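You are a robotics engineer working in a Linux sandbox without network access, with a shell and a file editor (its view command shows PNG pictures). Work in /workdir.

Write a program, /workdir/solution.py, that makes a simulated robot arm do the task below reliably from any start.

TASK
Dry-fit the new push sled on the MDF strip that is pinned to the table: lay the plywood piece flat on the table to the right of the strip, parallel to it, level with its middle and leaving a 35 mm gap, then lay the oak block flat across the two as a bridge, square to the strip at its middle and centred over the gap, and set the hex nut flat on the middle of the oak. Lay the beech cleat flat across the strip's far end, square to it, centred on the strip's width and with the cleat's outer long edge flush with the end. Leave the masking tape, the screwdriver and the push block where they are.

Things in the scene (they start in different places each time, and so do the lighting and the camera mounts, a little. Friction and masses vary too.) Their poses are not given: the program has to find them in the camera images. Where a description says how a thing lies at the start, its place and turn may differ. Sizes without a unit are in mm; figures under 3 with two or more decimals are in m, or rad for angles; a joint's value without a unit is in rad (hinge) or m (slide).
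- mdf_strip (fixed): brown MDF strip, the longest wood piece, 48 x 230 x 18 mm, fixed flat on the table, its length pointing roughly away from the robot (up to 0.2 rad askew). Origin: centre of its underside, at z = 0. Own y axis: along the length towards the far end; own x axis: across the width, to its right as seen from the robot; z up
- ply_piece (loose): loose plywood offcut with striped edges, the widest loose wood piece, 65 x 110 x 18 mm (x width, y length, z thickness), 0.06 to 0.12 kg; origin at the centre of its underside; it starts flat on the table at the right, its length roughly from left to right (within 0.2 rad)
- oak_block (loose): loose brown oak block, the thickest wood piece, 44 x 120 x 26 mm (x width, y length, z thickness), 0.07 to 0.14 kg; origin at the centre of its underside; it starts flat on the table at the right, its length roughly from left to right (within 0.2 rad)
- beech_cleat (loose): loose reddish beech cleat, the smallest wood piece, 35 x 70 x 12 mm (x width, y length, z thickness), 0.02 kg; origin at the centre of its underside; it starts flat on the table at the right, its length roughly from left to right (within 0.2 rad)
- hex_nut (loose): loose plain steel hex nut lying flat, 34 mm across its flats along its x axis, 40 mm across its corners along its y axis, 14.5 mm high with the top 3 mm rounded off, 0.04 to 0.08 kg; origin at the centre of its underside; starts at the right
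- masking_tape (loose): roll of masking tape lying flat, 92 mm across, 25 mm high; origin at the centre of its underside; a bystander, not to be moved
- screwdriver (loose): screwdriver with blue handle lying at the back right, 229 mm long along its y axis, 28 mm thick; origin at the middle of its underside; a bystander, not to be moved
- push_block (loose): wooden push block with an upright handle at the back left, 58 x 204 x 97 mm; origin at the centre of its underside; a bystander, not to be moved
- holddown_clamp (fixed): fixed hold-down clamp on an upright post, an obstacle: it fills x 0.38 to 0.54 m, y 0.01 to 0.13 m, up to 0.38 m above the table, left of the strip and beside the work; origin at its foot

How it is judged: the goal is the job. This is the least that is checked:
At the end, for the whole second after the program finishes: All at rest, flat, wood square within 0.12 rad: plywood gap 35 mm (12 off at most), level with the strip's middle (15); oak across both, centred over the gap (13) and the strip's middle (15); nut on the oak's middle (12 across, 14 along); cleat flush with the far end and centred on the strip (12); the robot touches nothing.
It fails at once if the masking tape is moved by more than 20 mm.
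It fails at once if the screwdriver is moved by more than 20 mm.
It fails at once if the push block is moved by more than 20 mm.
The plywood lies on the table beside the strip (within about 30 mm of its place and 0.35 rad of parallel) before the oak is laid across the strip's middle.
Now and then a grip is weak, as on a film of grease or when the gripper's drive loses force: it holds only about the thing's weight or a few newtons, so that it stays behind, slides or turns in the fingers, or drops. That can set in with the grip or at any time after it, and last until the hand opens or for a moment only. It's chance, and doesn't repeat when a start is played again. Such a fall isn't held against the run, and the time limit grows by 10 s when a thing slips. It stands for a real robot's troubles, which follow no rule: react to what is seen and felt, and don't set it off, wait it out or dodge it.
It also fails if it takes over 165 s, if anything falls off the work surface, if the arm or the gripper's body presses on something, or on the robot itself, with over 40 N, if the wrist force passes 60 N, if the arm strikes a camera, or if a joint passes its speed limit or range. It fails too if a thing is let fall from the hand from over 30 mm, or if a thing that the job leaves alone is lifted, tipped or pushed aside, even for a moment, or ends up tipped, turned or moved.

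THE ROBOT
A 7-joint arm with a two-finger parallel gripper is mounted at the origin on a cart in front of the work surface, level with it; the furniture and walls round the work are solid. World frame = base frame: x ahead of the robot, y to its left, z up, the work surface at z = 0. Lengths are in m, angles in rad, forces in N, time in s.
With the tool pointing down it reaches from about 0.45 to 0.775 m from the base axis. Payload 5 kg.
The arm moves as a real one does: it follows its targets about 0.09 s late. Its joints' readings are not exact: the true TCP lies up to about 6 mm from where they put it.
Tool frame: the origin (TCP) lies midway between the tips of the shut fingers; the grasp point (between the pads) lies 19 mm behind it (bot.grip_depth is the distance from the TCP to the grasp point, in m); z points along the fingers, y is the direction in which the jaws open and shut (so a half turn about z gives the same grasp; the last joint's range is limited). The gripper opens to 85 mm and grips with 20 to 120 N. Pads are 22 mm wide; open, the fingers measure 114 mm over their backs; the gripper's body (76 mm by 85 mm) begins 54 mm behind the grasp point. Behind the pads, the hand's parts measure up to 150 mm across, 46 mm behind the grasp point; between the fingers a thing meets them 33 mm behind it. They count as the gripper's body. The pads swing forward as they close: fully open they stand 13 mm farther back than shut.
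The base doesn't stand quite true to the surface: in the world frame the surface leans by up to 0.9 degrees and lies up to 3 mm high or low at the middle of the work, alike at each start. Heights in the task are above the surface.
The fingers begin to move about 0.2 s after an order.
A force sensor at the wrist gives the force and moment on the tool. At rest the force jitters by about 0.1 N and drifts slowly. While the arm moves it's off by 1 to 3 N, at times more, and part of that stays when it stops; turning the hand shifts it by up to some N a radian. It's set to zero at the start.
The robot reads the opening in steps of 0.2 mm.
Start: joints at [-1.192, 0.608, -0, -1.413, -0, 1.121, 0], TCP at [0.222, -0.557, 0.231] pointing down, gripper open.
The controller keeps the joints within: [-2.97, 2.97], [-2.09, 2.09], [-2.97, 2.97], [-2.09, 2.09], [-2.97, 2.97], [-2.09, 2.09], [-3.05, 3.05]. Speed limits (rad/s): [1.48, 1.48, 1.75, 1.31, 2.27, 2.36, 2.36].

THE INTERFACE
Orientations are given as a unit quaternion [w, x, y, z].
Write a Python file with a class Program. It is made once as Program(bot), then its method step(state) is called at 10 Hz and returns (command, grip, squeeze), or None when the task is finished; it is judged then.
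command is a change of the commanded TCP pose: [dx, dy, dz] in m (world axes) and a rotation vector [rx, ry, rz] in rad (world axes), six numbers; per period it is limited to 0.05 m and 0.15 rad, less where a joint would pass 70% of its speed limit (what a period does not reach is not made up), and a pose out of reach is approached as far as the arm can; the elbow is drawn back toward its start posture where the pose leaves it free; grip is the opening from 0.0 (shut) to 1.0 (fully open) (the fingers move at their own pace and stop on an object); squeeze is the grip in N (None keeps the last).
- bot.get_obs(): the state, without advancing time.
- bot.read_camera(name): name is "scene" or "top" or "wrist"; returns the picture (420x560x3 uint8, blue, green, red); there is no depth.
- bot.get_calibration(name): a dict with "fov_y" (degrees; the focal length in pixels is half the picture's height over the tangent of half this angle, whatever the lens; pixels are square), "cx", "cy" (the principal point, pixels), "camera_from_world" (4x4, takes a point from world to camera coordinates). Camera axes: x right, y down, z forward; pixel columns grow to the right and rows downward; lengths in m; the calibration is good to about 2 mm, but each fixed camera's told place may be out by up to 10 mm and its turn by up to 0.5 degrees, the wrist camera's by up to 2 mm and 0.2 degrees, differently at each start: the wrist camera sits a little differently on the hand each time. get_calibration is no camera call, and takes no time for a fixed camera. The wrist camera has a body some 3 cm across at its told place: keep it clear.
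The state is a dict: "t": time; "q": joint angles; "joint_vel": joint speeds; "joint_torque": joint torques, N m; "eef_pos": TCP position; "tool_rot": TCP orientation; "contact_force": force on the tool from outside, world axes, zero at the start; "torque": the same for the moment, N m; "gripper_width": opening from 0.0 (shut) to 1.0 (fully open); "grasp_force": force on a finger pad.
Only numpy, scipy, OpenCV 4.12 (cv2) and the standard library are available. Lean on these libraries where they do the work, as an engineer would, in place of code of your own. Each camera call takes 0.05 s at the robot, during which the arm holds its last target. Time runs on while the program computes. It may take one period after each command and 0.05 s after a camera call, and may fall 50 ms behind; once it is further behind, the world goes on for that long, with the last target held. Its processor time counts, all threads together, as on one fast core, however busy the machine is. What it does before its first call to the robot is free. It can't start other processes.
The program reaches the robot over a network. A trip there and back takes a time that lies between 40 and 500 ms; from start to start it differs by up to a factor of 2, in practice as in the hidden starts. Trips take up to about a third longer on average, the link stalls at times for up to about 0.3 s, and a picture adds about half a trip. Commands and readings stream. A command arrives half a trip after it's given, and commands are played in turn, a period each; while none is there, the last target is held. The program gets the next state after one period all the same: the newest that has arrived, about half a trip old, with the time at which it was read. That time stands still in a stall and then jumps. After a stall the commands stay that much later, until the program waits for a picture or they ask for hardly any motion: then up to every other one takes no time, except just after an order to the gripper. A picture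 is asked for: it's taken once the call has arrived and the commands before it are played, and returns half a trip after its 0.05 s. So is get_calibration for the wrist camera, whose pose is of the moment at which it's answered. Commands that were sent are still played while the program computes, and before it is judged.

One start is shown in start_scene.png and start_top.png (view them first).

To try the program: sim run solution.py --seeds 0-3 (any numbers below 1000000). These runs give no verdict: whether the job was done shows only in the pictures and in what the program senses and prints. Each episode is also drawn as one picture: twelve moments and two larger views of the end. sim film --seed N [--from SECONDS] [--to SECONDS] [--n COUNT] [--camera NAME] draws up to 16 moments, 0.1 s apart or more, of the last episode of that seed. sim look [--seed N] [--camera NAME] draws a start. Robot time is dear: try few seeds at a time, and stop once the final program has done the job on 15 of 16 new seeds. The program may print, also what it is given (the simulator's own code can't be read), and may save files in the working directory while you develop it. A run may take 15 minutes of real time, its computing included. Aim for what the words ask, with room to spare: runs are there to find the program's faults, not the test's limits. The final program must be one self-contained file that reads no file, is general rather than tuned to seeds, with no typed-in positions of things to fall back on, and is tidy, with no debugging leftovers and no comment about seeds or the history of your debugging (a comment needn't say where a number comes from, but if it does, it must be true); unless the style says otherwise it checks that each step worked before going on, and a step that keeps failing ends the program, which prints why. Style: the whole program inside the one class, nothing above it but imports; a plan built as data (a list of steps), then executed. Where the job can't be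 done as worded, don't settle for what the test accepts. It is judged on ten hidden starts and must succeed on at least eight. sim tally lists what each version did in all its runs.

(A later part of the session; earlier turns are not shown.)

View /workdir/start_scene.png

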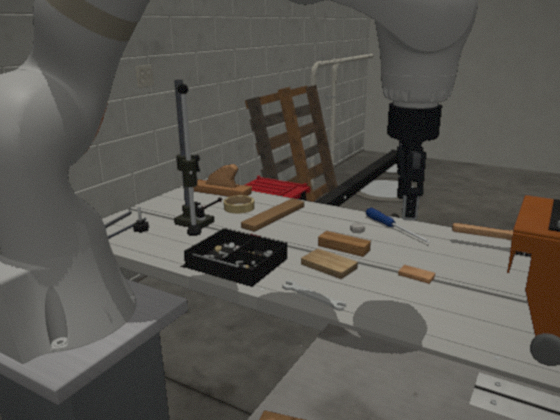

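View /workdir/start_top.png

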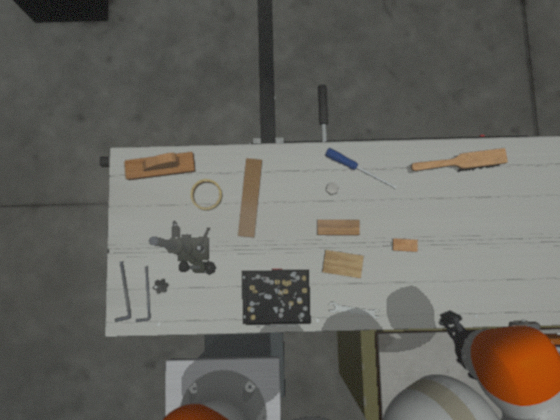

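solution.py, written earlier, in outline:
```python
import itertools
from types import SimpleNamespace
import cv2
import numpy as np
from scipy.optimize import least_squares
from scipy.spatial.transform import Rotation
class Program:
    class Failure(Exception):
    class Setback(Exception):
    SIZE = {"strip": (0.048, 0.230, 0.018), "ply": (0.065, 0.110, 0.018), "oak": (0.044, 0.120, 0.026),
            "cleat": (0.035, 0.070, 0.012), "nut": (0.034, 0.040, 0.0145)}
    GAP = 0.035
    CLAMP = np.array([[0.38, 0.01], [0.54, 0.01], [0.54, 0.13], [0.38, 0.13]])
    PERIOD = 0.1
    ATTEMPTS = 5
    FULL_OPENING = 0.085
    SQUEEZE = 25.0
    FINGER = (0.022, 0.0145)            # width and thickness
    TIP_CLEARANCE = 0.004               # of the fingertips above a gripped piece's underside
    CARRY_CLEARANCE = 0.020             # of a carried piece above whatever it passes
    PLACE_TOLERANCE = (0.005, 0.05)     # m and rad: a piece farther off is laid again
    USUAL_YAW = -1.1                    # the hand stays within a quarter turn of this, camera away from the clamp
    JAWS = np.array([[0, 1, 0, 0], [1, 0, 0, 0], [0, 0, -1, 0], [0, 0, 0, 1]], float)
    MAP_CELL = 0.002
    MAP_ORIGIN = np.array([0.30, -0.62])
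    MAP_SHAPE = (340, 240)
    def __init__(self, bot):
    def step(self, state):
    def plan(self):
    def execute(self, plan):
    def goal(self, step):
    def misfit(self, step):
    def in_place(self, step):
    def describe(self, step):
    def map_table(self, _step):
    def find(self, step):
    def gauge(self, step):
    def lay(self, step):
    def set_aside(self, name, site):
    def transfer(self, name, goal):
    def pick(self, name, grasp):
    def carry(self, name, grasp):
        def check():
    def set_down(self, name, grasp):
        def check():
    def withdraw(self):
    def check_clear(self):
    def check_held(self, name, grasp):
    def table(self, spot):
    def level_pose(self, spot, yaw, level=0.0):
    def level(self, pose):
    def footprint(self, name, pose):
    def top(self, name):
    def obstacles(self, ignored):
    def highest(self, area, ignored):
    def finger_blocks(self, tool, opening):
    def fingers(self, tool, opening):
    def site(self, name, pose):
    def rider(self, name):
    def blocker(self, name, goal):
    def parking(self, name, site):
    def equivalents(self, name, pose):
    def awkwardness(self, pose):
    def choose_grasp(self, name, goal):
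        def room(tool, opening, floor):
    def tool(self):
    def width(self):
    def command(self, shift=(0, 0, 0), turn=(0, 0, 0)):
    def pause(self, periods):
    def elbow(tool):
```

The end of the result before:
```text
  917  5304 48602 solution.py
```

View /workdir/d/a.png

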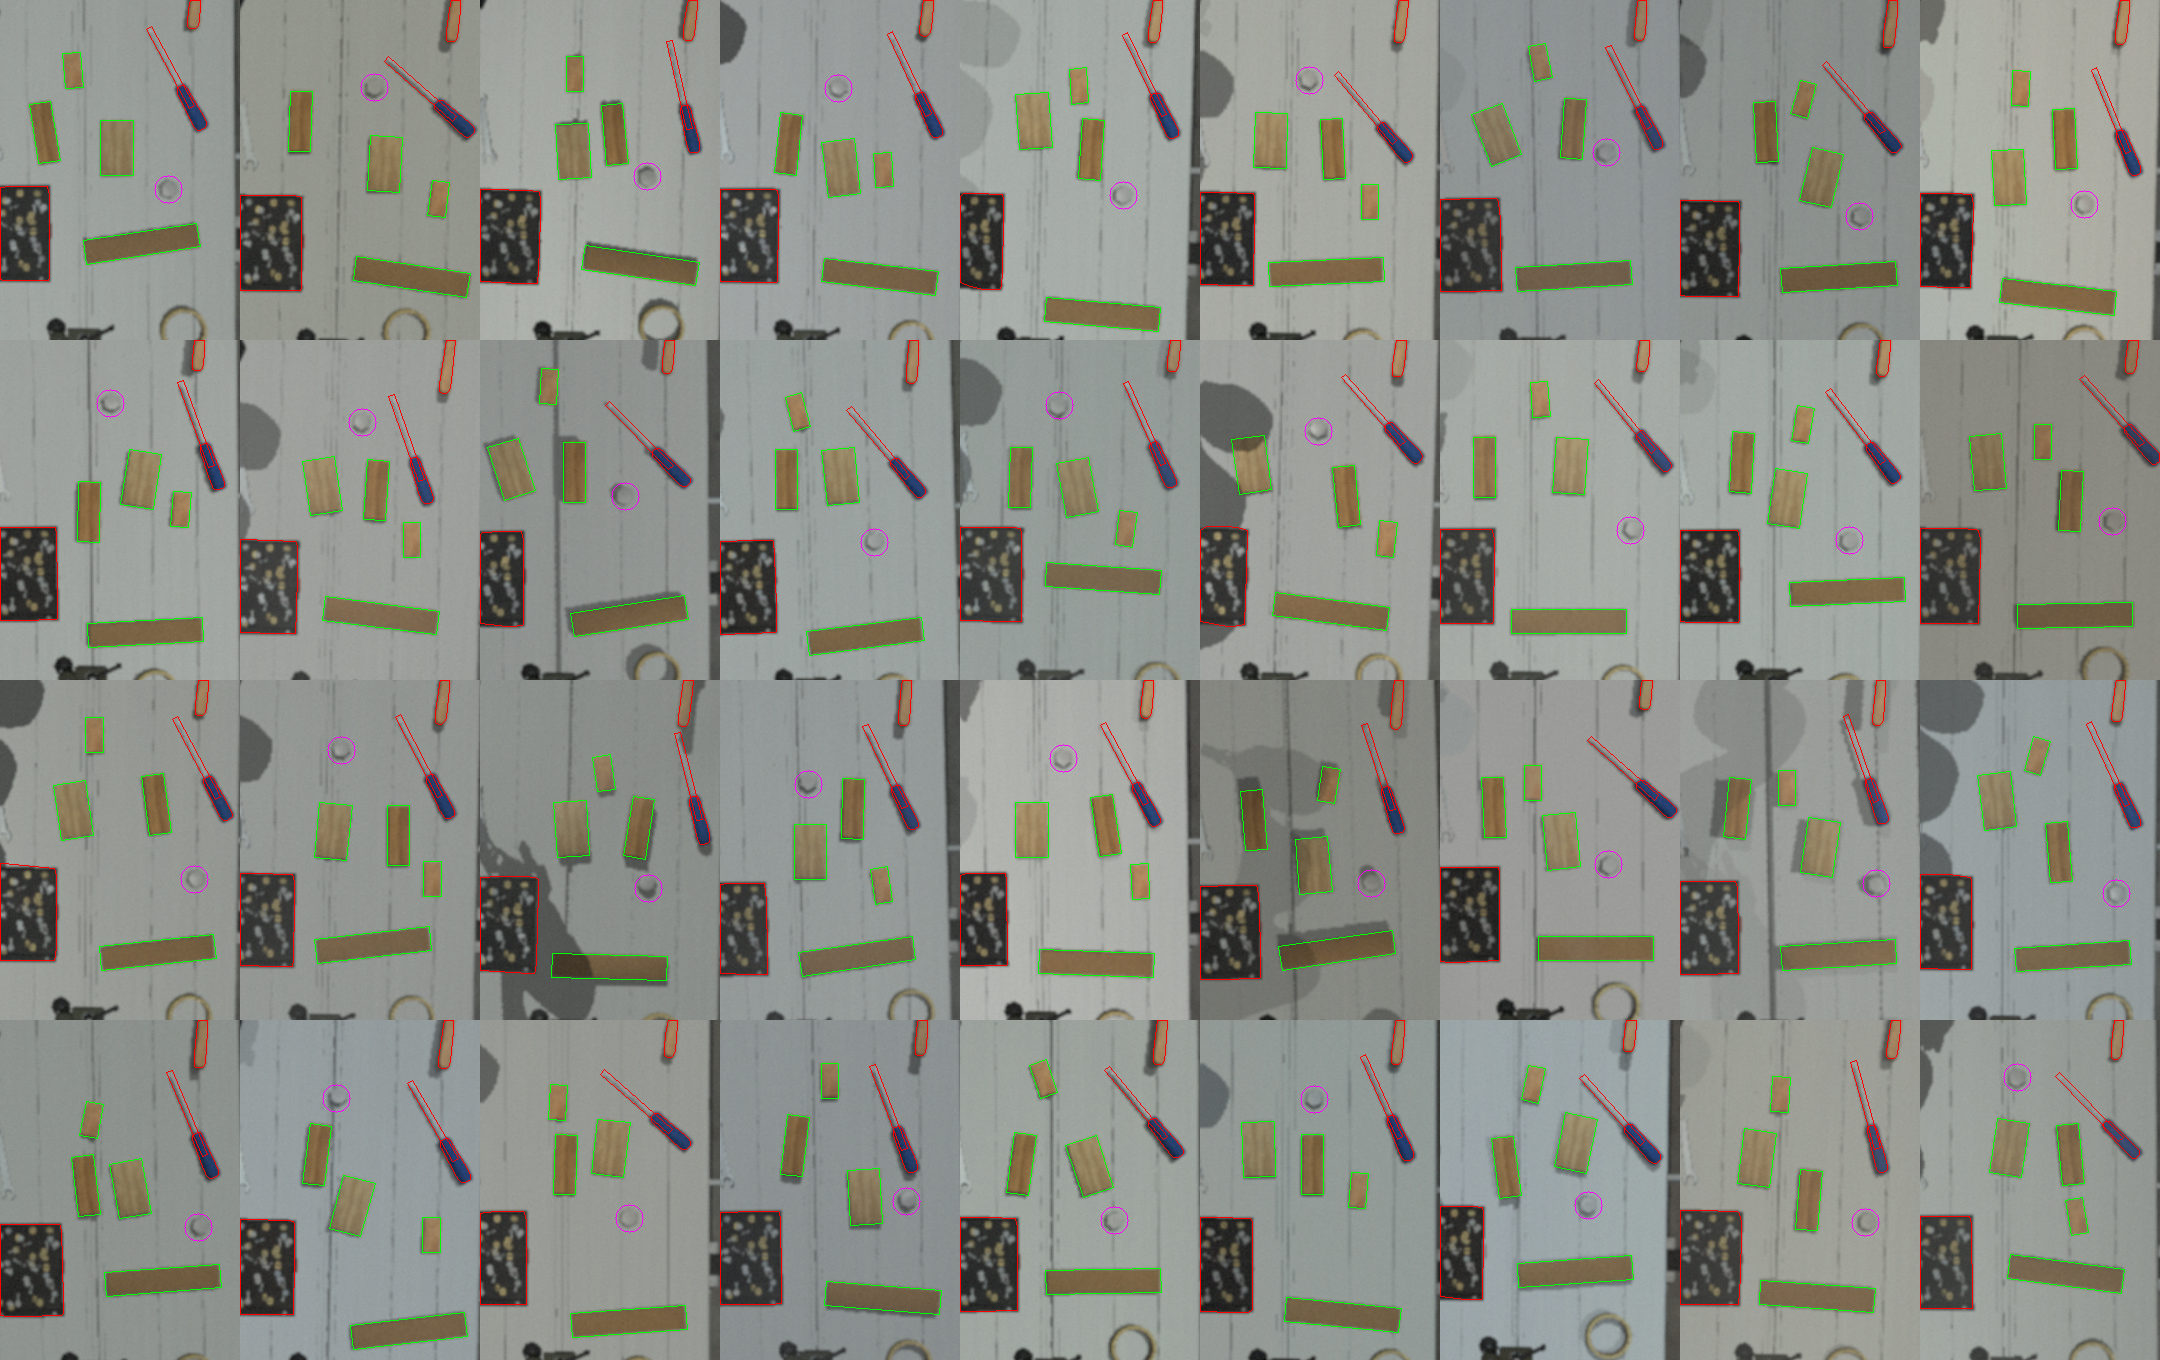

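```bash
cd /workdir; cat > devtail.py <<'E'


import pickle, time
np.set_printoptions(precision=3, suppress=True, linewidth=200)
Base = Program
class Program(Base):
    def __init__(s, bot):
        s.pics = []; s.log = []; s.last = None
        super().__init__(bot)
        s.id = '%04d' % (int(s.wrist_lens['cx'] * 1e4) % 10000); print('id', s.id)
    def step(s, st):
        s.log.append((dict(st), s.target.copy(), s.opening))
        try: r = super().step(st)
        except Exception:
            s.dump(); raise
        if r is None: s.dump()
        return r
    def dump(s):
        pickle.dump((s.pics, s.log, s.wrist_lens, s.camera_from_tool), open('d/r%s.pkl' % s.id, 'wb'))
        I = [p['ov'] for p in s.pics]
        if I:
            I += [I[0] * 0] * (-len(I) % 5)
            cv2.imwrite('d/r%s.png' % s.id, cv2.resize(np.vstack([np.hstack(I[i:i + 5]) for i in range(0, len(I), 5)]), None, fx=.7, fy=.7, interpolation=cv2.INTER_AREA))
    def wrist_view(s, im, tool, op):
        s.pics.append(dict(im=im, ov=im.copy(), tool=tool, op=op, t=s.state['t'], poses=dict(s.poses), levels=list(s.levels), fresh=set(s.fresh), X=s.camera_from_tool))
        cv2.putText(s.pics[-1]['ov'], '%d %.1f' % (len(s.pics) - 1, s.state['t']), (5, 25), 0, .8, (0, 255, 255), 2)
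        return super().wrist_view(im, tool, op)
    def draw(s, n, pose, v):
        for p in s.project(v, s.apply(pose, s.outline(n, pose, v, 6)[0])): cv2.circle(s.pics[-1]['ov'], (int(round(p[0])), int(round(p[1]))), 1, (0, 255, 0), -1)
    def locate(s, n, v, wide=False):
        t = time.process_time(); p = super().locate(n, v, wide); t = time.process_time() - t
        if p is None: print('  %.1f #%d locate %s wide=%d NONE cpu %.2f' % (s.state['t'], len(s.pics) - 1, n, wide, t)); return p
        f = s.refine(n, v, s.evidence(n, v, s.covers(n)), p, [1e-5] * 6, ())
        print('  %.1f #%d locate %s%s %s yaw %.3f tilt %.3f lvl %.1f m %.2f seen %.2f cpu %.2f' % (s.state['t'], len(s.pics) - 1, n, ' WIDE' * wide, (p[:3, 3] * 1e3).round(1), s.yaw(p), s.tilt(p), s.level(p) * 1e3, f.match, f.seen, t)); s.draw(n, p, v)
        return p
    def locate_in_hand(s, n, v, e):
        h = super().locate_in_hand(n, v, e)
        if h is None: print('  in hand NONE'); return h
        d = np.linalg.inv(e) @ h; f = s.refine(n, v, s.evidence(n, v, {}), v.tool @ h, [1e-5] * 6, ())
        print('  %.1f #%d in hand' % (s.state['t'], len(s.pics) - 1), (d[:3, 3] * 1e3).round(1), Rotation.from_matrix(d[:3, :3]).as_rotvec(), 'm %.2f seen %.2f w %.1f gf %.1f' % (f.match, f.seen, s.width() * 1e3, s.state['grasp_force'])); s.draw(n, v.tool @ h, v)
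        return h
    def choose_grasp(s, n, g):
        r = super().choose_grasp(n, g); print('  grasp', n, (r.hold[:3, 3] * 1e3).round(1), 'open %.0f spare %.1f' % (r.opening * 1e3, r.spare * 1e3), 'TIGHT' * bool(r.tight)); return r
    def feel_down(s, lo, lead, check=None):
        z = s.target[2, 3]; t = s.state['t']; r = yield from super().feel_down(lo, lead, check)
        print('  feel', r, 'down %.1f in %.1f s F %.1f' % ((z - s.target[2, 3]) * 1e3, s.state['t'] - t, s.state['contact_force'][2])); return r
E
cat > dev.sh <<'E'
cat solution.py devtail.py > dev.py; sim run dev.py --seeds $1
E
sh dev.sh 0
```

```text
seed 0: ran (86.02 s, 1.43 s of it while the program computed)
  peaks (forces smoothed over 0.04 s; joint_speed as a share of its limit): {'wrist_N': 13.21, 'joint_speed': 0.52}
  printed:
    id 5487
      3.2 #0 locate nut [ 631.8 -241.6    5.7] yaw -0.204 tilt 0.002 lvl 5.7 m 0.82 seen 1.00 cpu 0.10
      8.9 #1 locate strip [ 573.8 -133.4    2.7] yaw -1.722 tilt 0.004 lvl 2.7 m 0.99 seen 1.00 cpu 0.06
      13.8 #2 locate strip [ 576.4 -131.3    2.8] yaw -1.723 tilt 0.071 lvl 0.0 m 0.98 seen 1.00 cpu 0.25
      16.3 #3 locate cleat [ 440.5 -482.6    4.7] yaw -0.088 tilt 0.001 lvl 2.0 m 0.99 seen 1.00 cpu 0.08
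      grasp cleat [0. 0. 3.] open 50 spare 7.0 
      21.5 #4 in hand [0.1 0.8 1.1] [-0.003  0.    -0.   ] m 0.89 seen 0.53 w 34.1 gf 25.2
      feel True down 4.3 in 2.4 s F 10.3
      26.4 #5 locate cleat [ 672.3 -148.    20.6] yaw 2.991 tilt 0.001 lvl 17.8 m 0.94 seen 1.00 cpu 0.05
    26.4 s: setting the nut aside
      30.4 #6 locate nut [ 631.5 -243.8    5.2] yaw -0.203 tilt 0.002 lvl 2.0 m 0.81 seen 1.00 cpu 0.08
      grasp nut [0.  0.  3.1] open 49 spare 7.0 
      34.2 #7 in hand [ 0.2 -0.1 -0.9] [0.004 0.    0.001] m 0.84 seen 0.56 w 33.3 gf 25.2
      feel True down 2.5 in 1.6 s F 9.0
      38.0 #8 locate nut [ 670.1 -265.     5.1] yaw -2.298 tilt 0.001 lvl 1.8 m 0.82 seen 1.00 cpu 0.08
      41.5 #9 locate ply [ 527.9 -325.9    4.1] yaw -0.005 tilt 0.001 lvl 0.3 m 0.99 seen 1.00 cpu 0.07
      grasp ply [ 0.   0.  -2.4] open 80 spare 7.0 
      49.8 #10 in hand [0.1 0.4 0.5] [0.002 0.    0.001] m 0.99 seen 0.44 w 64.1 gf 27.9
      feel True down 3.8 in 2.9 s F 9.8
      55.6 #11 locate ply [ 561.8 -223.6    3.6] yaw -1.723 tilt 0.001 lvl 0.2 m 0.99 seen 1.00 cpu 0.07
      61.4 #12 locate oak [ 383.  -356.4    4. ] yaw -0.156 tilt 0.001 lvl -0.2 m 0.99 seen 1.00 cpu 0.07
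      grasp oak [0.  0.  1.9] open 59 spare 7.0 
      66.9 #13 in hand [ 0.2 -1.2 -6.3] [0.    0.    0.002] m 0.98 seen 0.40 w 43.1 gf 33.4
      feel True down 3.8 in 2.1 s F 9.8
      71.8 #14 locate oak [ 569.6 -174.7   21.2] yaw 2.990 tilt 0.001 lvl 18.0 m 0.98 seen 1.00 cpu 0.07
      75.7 #15 locate nut [ 670.2 -265.     5.1] yaw -2.297 tilt 0.002 lvl 1.6 m 0.82 seen 1.00 cpu 0.10
      grasp nut [0.  0.  3.1] open 49 spare 7.0 
      80.5 #16 in hand [ 0.2  0.3 -0. ] [ 0.006  0.    -0.   ] m 0.92 seen 0.56 w 33.3 gf 25.4
      feel True down 2.8 in 1.7 s F 12.6
      84.4 #17 locate nut [ 569.7 -174.7   48.3] yaw -2.297 tilt 0.002 lvl 45.2 m 0.82 seen 1.00 cpu 0.08
    done at 84.4 s: cleat 0.4 mm and 0.001 rad off; ply 0.7 mm and 0.000 rad off; oak 0.4 mm and 0.001 rad off; nut 0.3 mm and 0.000 rad off
seed 0 drawn, picture: /workdir/pics/film_3_0.png
1 run
```

View /workdir/pics/film_3_0.png

View /workdir/d/r5487.png

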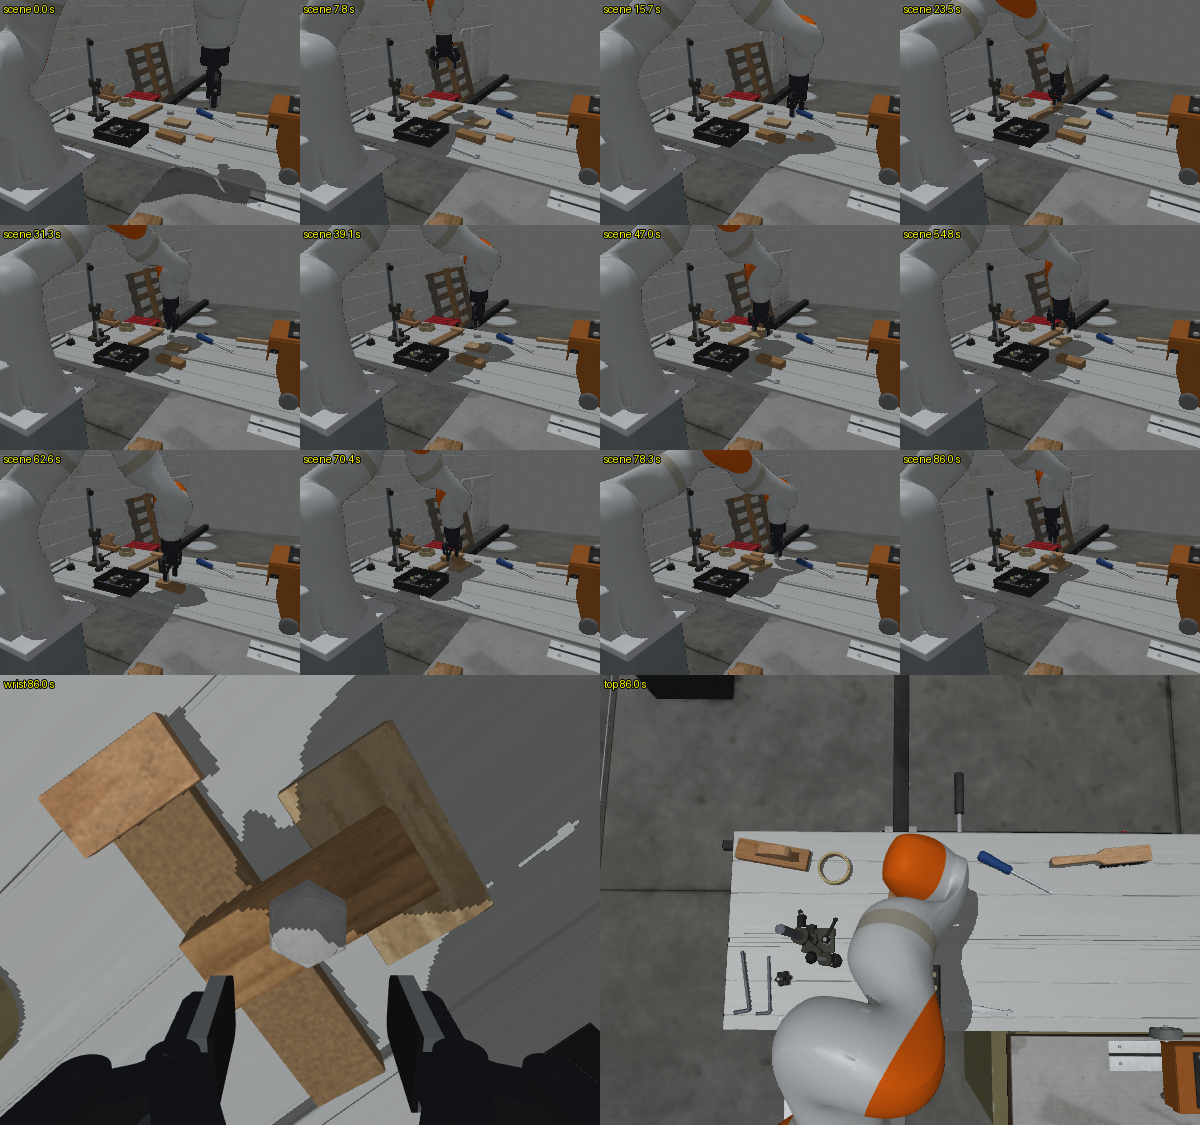

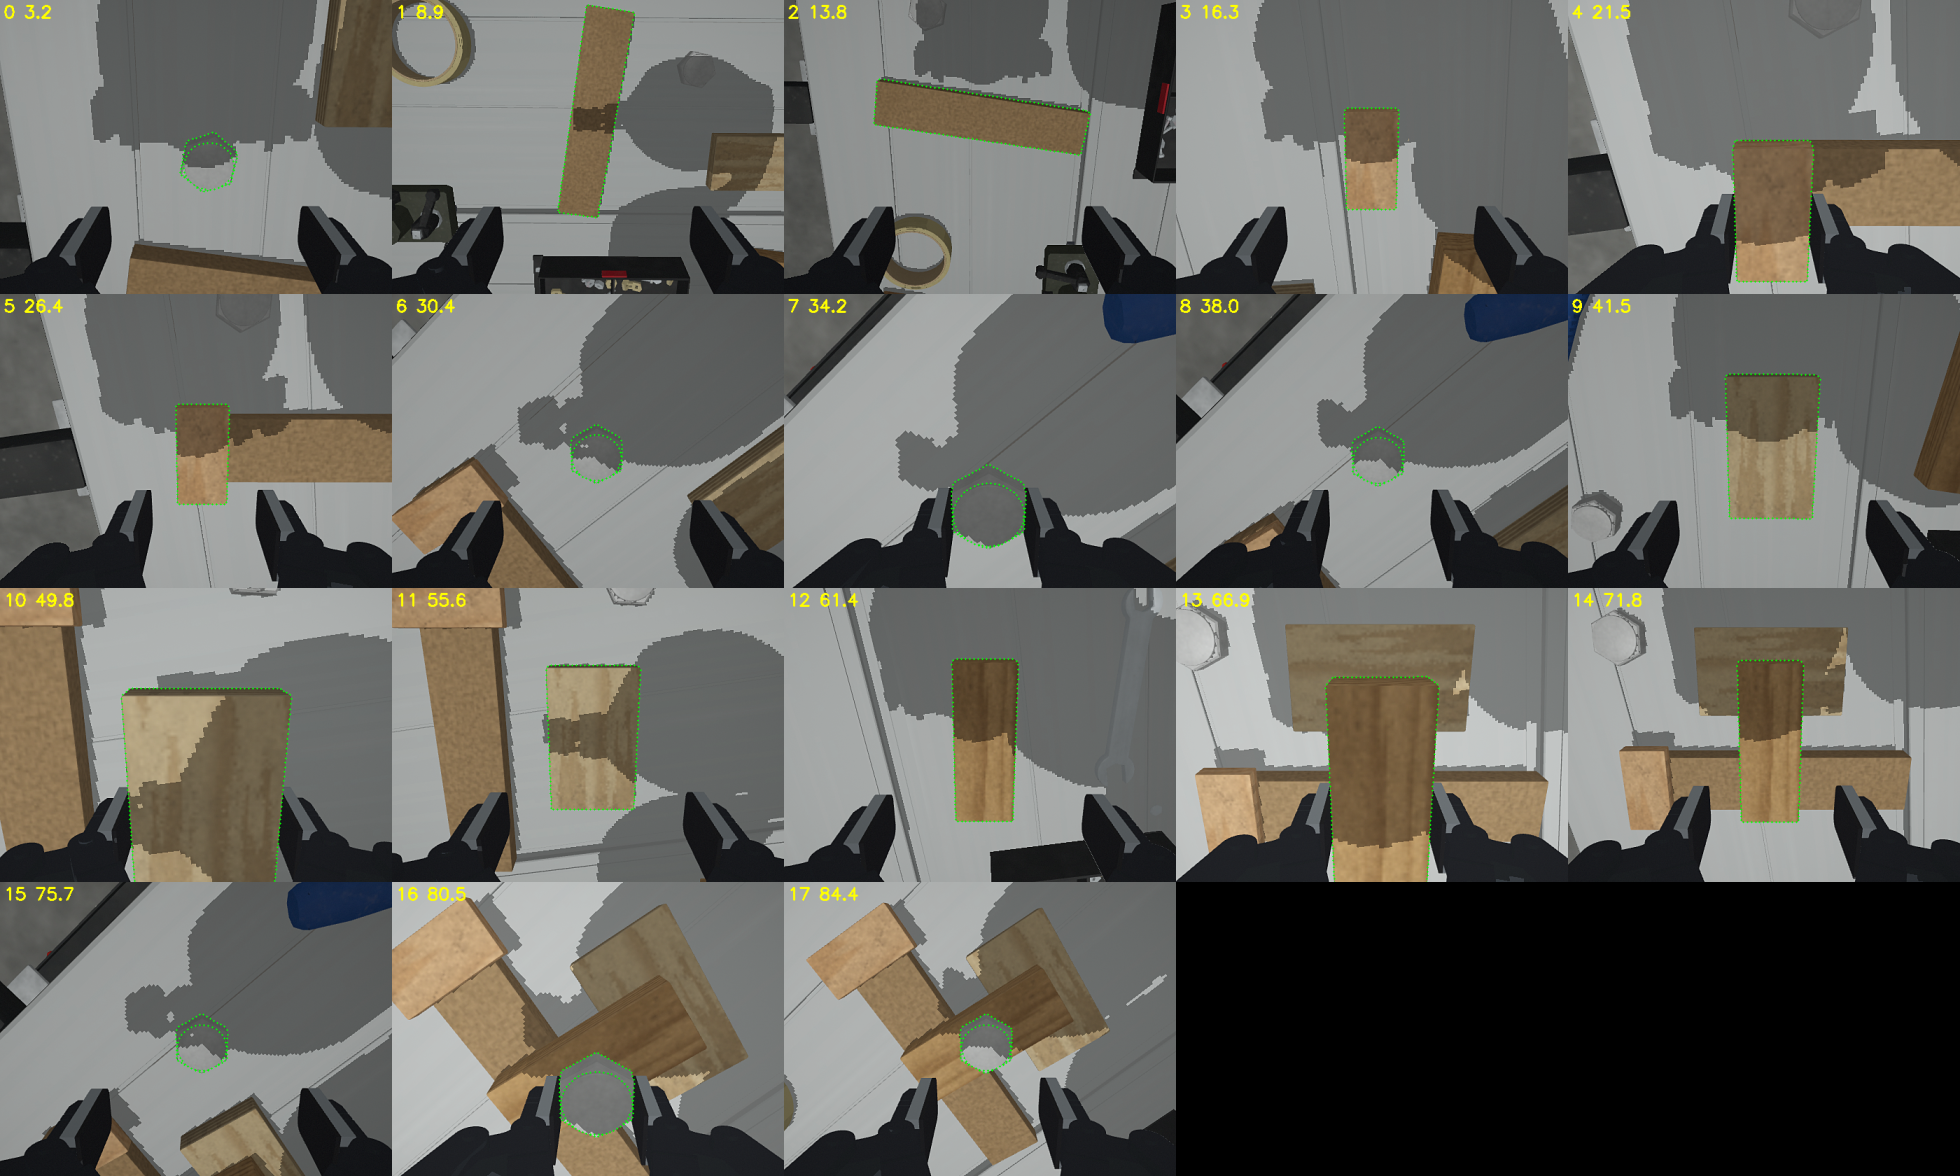

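```bash
cd /workdir; cat > t3.py <<'E'
import pickle,cv2,numpy as np,sys
from solution import Program
np.set_printoptions(precision=3,suppress=True,linewidth=200)
pics,log,lens,X=pickle.load(open('d/r%s.pkl'%sys.argv[1],'rb'))
for st,T,op in log:
    if float(sys.argv[2])<st['t']<float(sys.argv[3]): print('%.2f'%st['t'],(st['eef_pos']*1e3).round(1),'cz %.1f op %.0f w %.1f gf %.1f'%(T[2,3]*1e3,op*1e3,st['gripper_width']*85,st['grasp_force']),st['contact_force'].round(1),'jv %.3f'%abs(st['joint_vel']).max())
E
python3 t3.py 5487 62 67.2; python3 t3.py 5487 10.5 14
cat > t4.py <<'E'
import pickle,cv2,numpy as np,sys
from solution import Program
pics,log,lens,X=pickle.load(open('d/r5487.pkl','rb'))
P=Program.__new__(Program);P.wrist_lens=lens
for i,n in [(1,'strip'),(2,'strip'),(5,'strip'),(14,'strip'),(17,'strip')]:
  p=pics[i];P.camera_from_tool=p['X'];v=P.wrist_view(p['im'],p['tool'],p['op']);cl=P.evidence(n,v,{k:q for k,q in pics[min(i+1,17)]['poses'].items() if q[2,3]>.015})
  for w,h in [(.048,.018),(.0475,.018),(.047,.018),(.048,.017),(.048,.016)]:
    P.SIZE[n]=(w,.23,h);f=P.refine(n,v,cl,pics[3]['poses'][n],(.01,.01,.012,.006,.006,.1));print(i,w,h,round(f.match,3),(f.pose[:3,3]*1e3).round(1))
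E
python3 t4.py
```

```text
62.08 [ 382.7 -356.7   77.1] cz 57.5 op 59 w 59.0 gf 0.0 [ 0.3 -0.5 -0.2] jv 0.202
62.17 [ 382.8 -356.5   67.1] cz 55.1 op 59 w 59.0 gf 0.0 [ 0.2 -0.4 -0.1] jv 0.170
62.27 [ 382.9 -356.4   60.1] cz 52.7 op 59 w 59.0 gf 0.0 [ 0.1  0.2 -0.8] jv 0.117
62.38 [ 382.9 -356.4   55.8] cz 45.8 op 59 w 59.0 gf 0.0 [0.3 0.  0.3] jv 0.053
62.48 [ 383.  -356.5   53.1] cz 36.0 op 59 w 59.0 gf 0.0 [ 0.3 -0.1  1.3] jv 0.073
62.57 [ 383.1 -356.5   48.1] cz 25.0 op 59 w 59.0 gf 0.0 [-0.  -0.7  0.9] jv 0.139
62.67 [ 383.1 -356.5   38.5] cz 15.2 op 59 w 59.0 gf 0.0 [0.3 0.3 0.2] jv 0.195
62.77 [ 383.  -356.5   28. ] cz 8.3 op 59 w 59.0 gf 0.0 [ 0.5 -0.8 -0.2] jv 0.209
62.87 [ 383.  -356.4   18.7] cz 5.9 op 59 w 59.0 gf 0.0 [ 0.3 -0.1 -0.7] jv 0.186
62.97 [ 383.  -356.4   10.9] cz 5.9 op 59 w 59.0 gf 0.0 [-0.1  0.6 -1.2] jv 0.126
63.08 [ 382.9 -356.4    6.7] cz 5.9 op 59 w 59.0 gf 0.0 [ 0.1 -0.  -0.1] jv 0.042
63.17 [ 382.9 -356.4    5.9] cz 5.9 op 59 w 59.0 gf 0.0 [0.6 0.1 0.6] jv 0.018
63.27 [ 383.  -356.4    5.9] cz 5.9 op 0 w 59.0 gf 0.0 [ 0.7 -0.3  0.5] jv 0.016
63.38 [ 383.  -356.4    5.9] cz 5.9 op 0 w 59.0 gf 0.0 [0.6 0.2 0.5] jv 0.017
63.47 [ 383.  -356.4    5.9] cz 5.9 op 0 w 59.0 gf 0.0 [0.5 0.2 0.3] jv 0.018
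63.58 [ 383.  -356.4    5.9] cz 5.9 op 0 w 53.3 gf 0.0 [ 0.8 -0.5  0.2] jv 0.016
63.67 [ 383.  -356.5    6. ] cz 5.9 op 0 w 43.5 gf 25.4 [ 0.4 -0.   7.2] jv 0.016
63.77 [ 383.  -356.5    6. ] cz 5.9 op 0 w 43.5 gf 25.4 [ 0.1 -0.3  5.4] jv 0.013
63.88 [ 383.  -356.5    6. ] cz 8.6 op 0 w 43.5 gf 25.4 [-0.1  0.   5.7] jv 0.016
63.98 [ 383.  -356.5    6.1] cz 16.2 op 0 w 43.5 gf 25.7 [ 0.3 -0.1 -1.2] jv 0.015
64.07 [ 382.9 -356.4    7.8] cz 27.5 op 0 w 43.5 gf 25.7 [-0.  -0.  -2.1] jv 0.067
64.17 [ 382.9 -356.3   14.3] cz 41.0 op 0 w 43.5 gf 25.7 [ 0.4  0.5 -2.3] jv 0.169
64.28 [ 382.9 -356.4   24.6] cz 54.4 op 0 w 43.5 gf 25.7 [-0.4  0.1 -1.9] jv 0.235
64.38 [ 383.  -356.4   37.4] cz 65.8 op 0 w 43.5 gf 25.7 [-0.   0.7 -0.7] jv 0.261
64.47 [ 383.  -356.4   50.7] cz 73.4 op 0 w 43.5 gf 25.7 [ 0.2 -0.2 -1. ] jv 0.248
64.58 [ 383.  -356.5   62.5] cz 76.0 op 0 w 43.5 gf 25.7 [ 0.7  0.4 -0.1] jv 0.198
64.67 [ 383.1 -356.5   71. ] cz 76.0 op 0 w 43.5 gf 25.7 [ 0.1 -0.1  0.1] jv 0.121
64.78 [ 383.2 -356.4   75.1] cz 76.0 op 0 w 43.5 gf 25.7 [-0.3 -0.2 -0. ] jv 0.044
64.87 [ 384.3 -355.2   76. ] cz 76.0 op 0 w 43.5 gf 25.7 [-0.8 -1.1 -0.7] jv 0.072
64.97 [ 388.8 -350.8   76. ] cz 76.0 op 0 w 43.5 gf 25.7 [-0.6 -0.9 -0.7] jv 0.168
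65.08 [ 396.6 -343.3   76. ] cz 76.0 op 0 w 43.5 gf 25.7 [-1.2 -1.1 -1. ] jv 0.248
65.17 [ 407.4 -332.8   76. ] cz 76.0 op 0 w 43.5 gf 25.7 [-0.5 -1.5 -0.6] jv 0.323
65.28 [ 420.8 -319.8   76. ] cz 76.0 op 0 w 43.5 gf 25.7 [-0.5 -1.7 -0.9] jv 0.379
65.38 [ 436.5 -304.6   76. ] cz 76.0 op 0 w 43.5 gf 25.7 [-0.5  0.1 -1.3] jv 0.421
65.47 [ 452.1 -289.4   76. ] cz 76.0 op 0 w 43.5 gf 25.7 [ 0.4  0.4 -1.6] jv 0.444
65.57 [ 470.1 -272.    76. ] cz 76.0 op 0 w 43.5 gf 25.7 [ 0.4 -0.4  0.1] jv 0.450
65.57 [ 470.1 -272.    76. ] cz 76.0 op 0 w 43.5 gf 25.7 [ 0.4 -0.4  0.1] jv 0.450
65.78 [ 506.9 -236.1   76. ] cz 76.0 op 0 w 43.7 gf 10.9 [ 6.2  4.2 -0.4] jv 0.290
65.87 [ 513.4 -229.5   76. ] cz 76.0 op 0 w 43.1 gf 33.3 [-2.4 -3.4 -0.6] jv 0.227
65.97 [ 527.9 -215.7   76. ] cz 76.0 op 0 w 43.1 gf 33.4 [ 0.6  0.9 -1. ] jv 0.324
66.08 [ 541.9 -202.    76. ] cz 76.0 op 0 w 43.1 gf 33.4 [ 1.3  0.3 -0.8] jv 0.279
66.17 [ 553.4 -190.6   76. ] cz 76.0 op 0 w 43.1 gf 33.4 [ 0.2  0.6 -1. ] jv 0.219
66.28 [ 562.1 -182.2   76. ] cz 76.0 op 0 w 43.1 gf 33.4 [ 0.3  0.4 -0.5] jv 0.157
66.37 [ 567.1 -177.2   76. ] cz 76.0 op 0 w 43.1 gf 33.4 [ 1.1  1.2 -1.6] jv 0.088
66.47 [ 569.4 -175.    76. ] cz 76.0 op 0 w 43.1 gf 33.4 [ 0.9  0.8 -0.9] jv 0.024
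66.58 [ 569.8 -174.6   76. ] cz 76.0 op 0 w 43.1 gf 33.4 [ 0.6 -0.2 -1.2] jv 0.006
67.00 [ 569.8 -174.7   76. ] cz 76.0 op 0 w 43.1 gf 33.4 [ 0.7 -0.1 -1.2] jv 0.003
67.09 [ 569.8 -174.8   76. ] cz 76.0 op 0 w 43.1 gf 33.4 [ 0.4  0.2 -1.2] jv 0.011
10.51 [ 574.9 -133.2  220. ] cz 220.0 op 85 w 85.1 gf 0.0 [-0.  -0.2  0.2] jv 0.986
10.61 [ 574.6 -133.3  220. ] cz 220.0 op 85 w 85.1 gf 0.0 [ 0.3 -0.6 -0.3] jv 0.898
10.72 [ 574.4 -133.3  220. ] cz 220.0 op 85 w 85.1 gf 0.0 [ 0.1 -0.3  0.9] jv 0.774
10.82 [ 574.2 -133.3  220. ] cz 220.0 op 85 w 85.1 gf 0.0 [-0.1 -0.6 -0.1] jv 0.640
10.92 [ 574.  -133.3  220. ] cz 220.0 op 85 w 85.1 gf 0.0 [ 0.7 -0.1 -0.4] jv 0.490
11.02 [ 573.9 -133.4  220. ] cz 220.0 op 85 w 85.1 gf 0.0 [ 0.5 -0.3 -0.3] jv 0.331
11.12 [ 573.8 -133.4  220. ] cz 220.0 op 85 w 85.1 gf 0.0 [-0.3 -0.5 -0.4] jv 0.160
11.22 [ 573.8 -133.4  220. ] cz 220.0 op 85 w 85.1 gf 0.0 [-0.2  0.1 -1. ] jv 0.072
11.32 [ 573.8 -133.4  220. ] cz 220.0 op 85 w 85.1 gf 0.0 [-0.2 -0.3 -0.6] jv 0.074
11.42 [ 573.8 -133.4  220. ] cz 220.0 op 85 w 85.1 gf 0.0 [-0.1 -0.4 -0.4] jv 0.073
11.52 [ 573.8 -133.4  220. ] cz 220.0 op 85 w 85.1 gf 0.0 [-0.1 -0.1 -0.3] jv 0.072
11.62 [ 573.8 -133.4  220. ] cz 220.0 op 85 w 85.1 gf 0.0 [-0.2 -0.1 -0.6] jv 0.068
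11.72 [ 573.8 -133.4  220. ] cz 220.0 op 85 w 85.1 gf 0.0 [-0.2 -0.1 -0.5] jv 0.065
11.82 [ 573.8 -133.4  220. ] cz 220.0 op 85 w 85.1 gf 0.0 [ 0.1 -0.3 -0.7] jv 0.058
11.91 [ 573.8 -133.4  220. ] cz 220.0 op 85 w 85.1 gf 0.0 [-0.2 -0.2 -0.2] jv 0.058
12.02 [ 573.8 -133.4  220. ] cz 220.0 op 85 w 85.1 gf 0.0 [ 0.1 -0.1 -0.6] jv 0.053
12.12 [ 573.8 -133.4  220. ] cz 220.0 op 85 w 85.1 gf 0.0 [ 0.2 -0.1 -0.6] jv 0.056
12.22 [ 573.8 -133.4  220. ] cz 220.0 op 85 w 85.1 gf 0.0 [-0.2  0.1 -0.5] jv 0.056
12.31 [ 573.8 -133.4  220. ] cz 220.0 op 85 w 85.1 gf 0.0 [-0.2 -0.1 -0.4] jv 0.051
12.42 [ 573.8 -133.4  220. ] cz 220.0 op 85 w 85.1 gf 0.0 [-0.1 -0.1 -0.8] jv 0.048
12.52 [ 573.8 -133.4  220. ] cz 220.0 op 85 w 85.1 gf 0.0 [ 0.2 -0.1 -0.7] jv 0.048
12.62 [ 573.8 -133.4  220. ] cz 220.0 op 85 w 85.1 gf 0.0 [ 0.2 -0.1 -0.4] jv 0.046
12.72 [ 573.8 -133.4  220. ] cz 220.0 op 85 w 85.1 gf 0.0 [-0.   0.1 -0.7] jv 0.042
12.82 [ 573.8 -133.4  220. ] cz 220.0 op 85 w 85.1 gf 0.0 [ 0.  -0.1 -0.7] jv 0.047
12.91 [ 573.8 -133.4  220. ] cz 220.0 op 85 w 85.1 gf 0.0 [ 0.  -0.2 -0.5] jv 0.039
13.02 [ 573.8 -133.4  220. ] cz 220.0 op 85 w 85.1 gf 0.0 [ 0.3  0.  -0.4] jv 0.041
13.12 [ 573.8 -133.4  220. ] cz 220.0 op 85 w 85.1 gf 0.0 [ 0.2 -0.2 -0.4] jv 0.041
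13.22 [ 573.8 -133.4  220. ] cz 220.0 op 85 w 85.1 gf 0.0 [ 0.  -0.1 -0.4] jv 0.036
13.32 [ 573.8 -133.4  220. ] cz 220.0 op 85 w 85.1 gf 0.0 [ 0.3 -0.4 -0.4] jv 0.038
13.41 [ 573.8 -133.4  220. ] cz 220.0 op 85 w 85.1 gf 0.0 [-0.  -0.3 -0.5] jv 0.032
13.52 [ 573.8 -133.4  220. ] cz 220.0 op 85 w 85.1 gf 0.0 [ 0.1  0.1 -0.2] jv 0.033
13.62 [ 573.8 -133.4  220. ] cz 220.0 op 85 w 85.1 gf 0.0 [ 0.1 -0.  -0.4] jv 0.030
1 0.048 0.018 0.99 [ 573.8 -133.4    2.7]
1 0.0475 0.018 0.992 [ 573.8 -133.3    3.9]
1 0.047 0.018 0.917 [ 573.5 -133.1    7.5]
1 0.048 0.017 0.99 [ 573.8 -133.4    3.7]
1 0.048 0.016 0.99 [ 573.8 -133.4    4.7]
2 0.048 0.018 0.912 [ 5.773e+02 -1.313e+02 -5.000e-01]
2 0.0475 0.018 0.989 [ 576.3 -131.8    2.6]
2 0.047 0.018 0.99 [ 576.2 -132.     3.3]
2 0.048 0.017 0.966 [ 576.3 -131.7    3.1]
2 0.048 0.016 0.975 [ 576.3 -131.9    4.3]
5 0.048 0.018 0.997 [ 5.762e+02 -1.332e+02  5.000e-01]
5 0.0475 0.018 0.997 [ 576.  -134.     2.6]
5 0.047 0.018 0.997 [ 575.9 -134.7    4.8]
5 0.048 0.017 0.997 [ 576.1 -133.7    2.5]
5 0.048 0.016 0.997 [ 576.  -134.1    4.4]
14 0.048 0.018 0.997 [ 574.3 -131.8   -1. ]
14 0.0475 0.018 0.996 [ 575.2 -133.     1.3]
14 0.047 0.018 0.996 [ 576.1 -134.3    3.5]
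14 0.048 0.017 0.996 [ 574.9 -132.9    1.7]
14 0.048 0.016 0.989 [ 575.7 -134.     4.4]
17 0.048 0.018 0.995 [ 5.738e+02 -1.323e+02 -2.000e-01]
17 0.0475 0.018 0.995 [ 575.4 -133.3    2. ]
17 0.047 0.018 0.996 [ 577.  -134.3    4.4]
17 0.048 0.017 0.996 [ 574.6 -132.9    1.9]
17 0.048 0.016 0.995 [ 575.2 -133.4    3.7]
```

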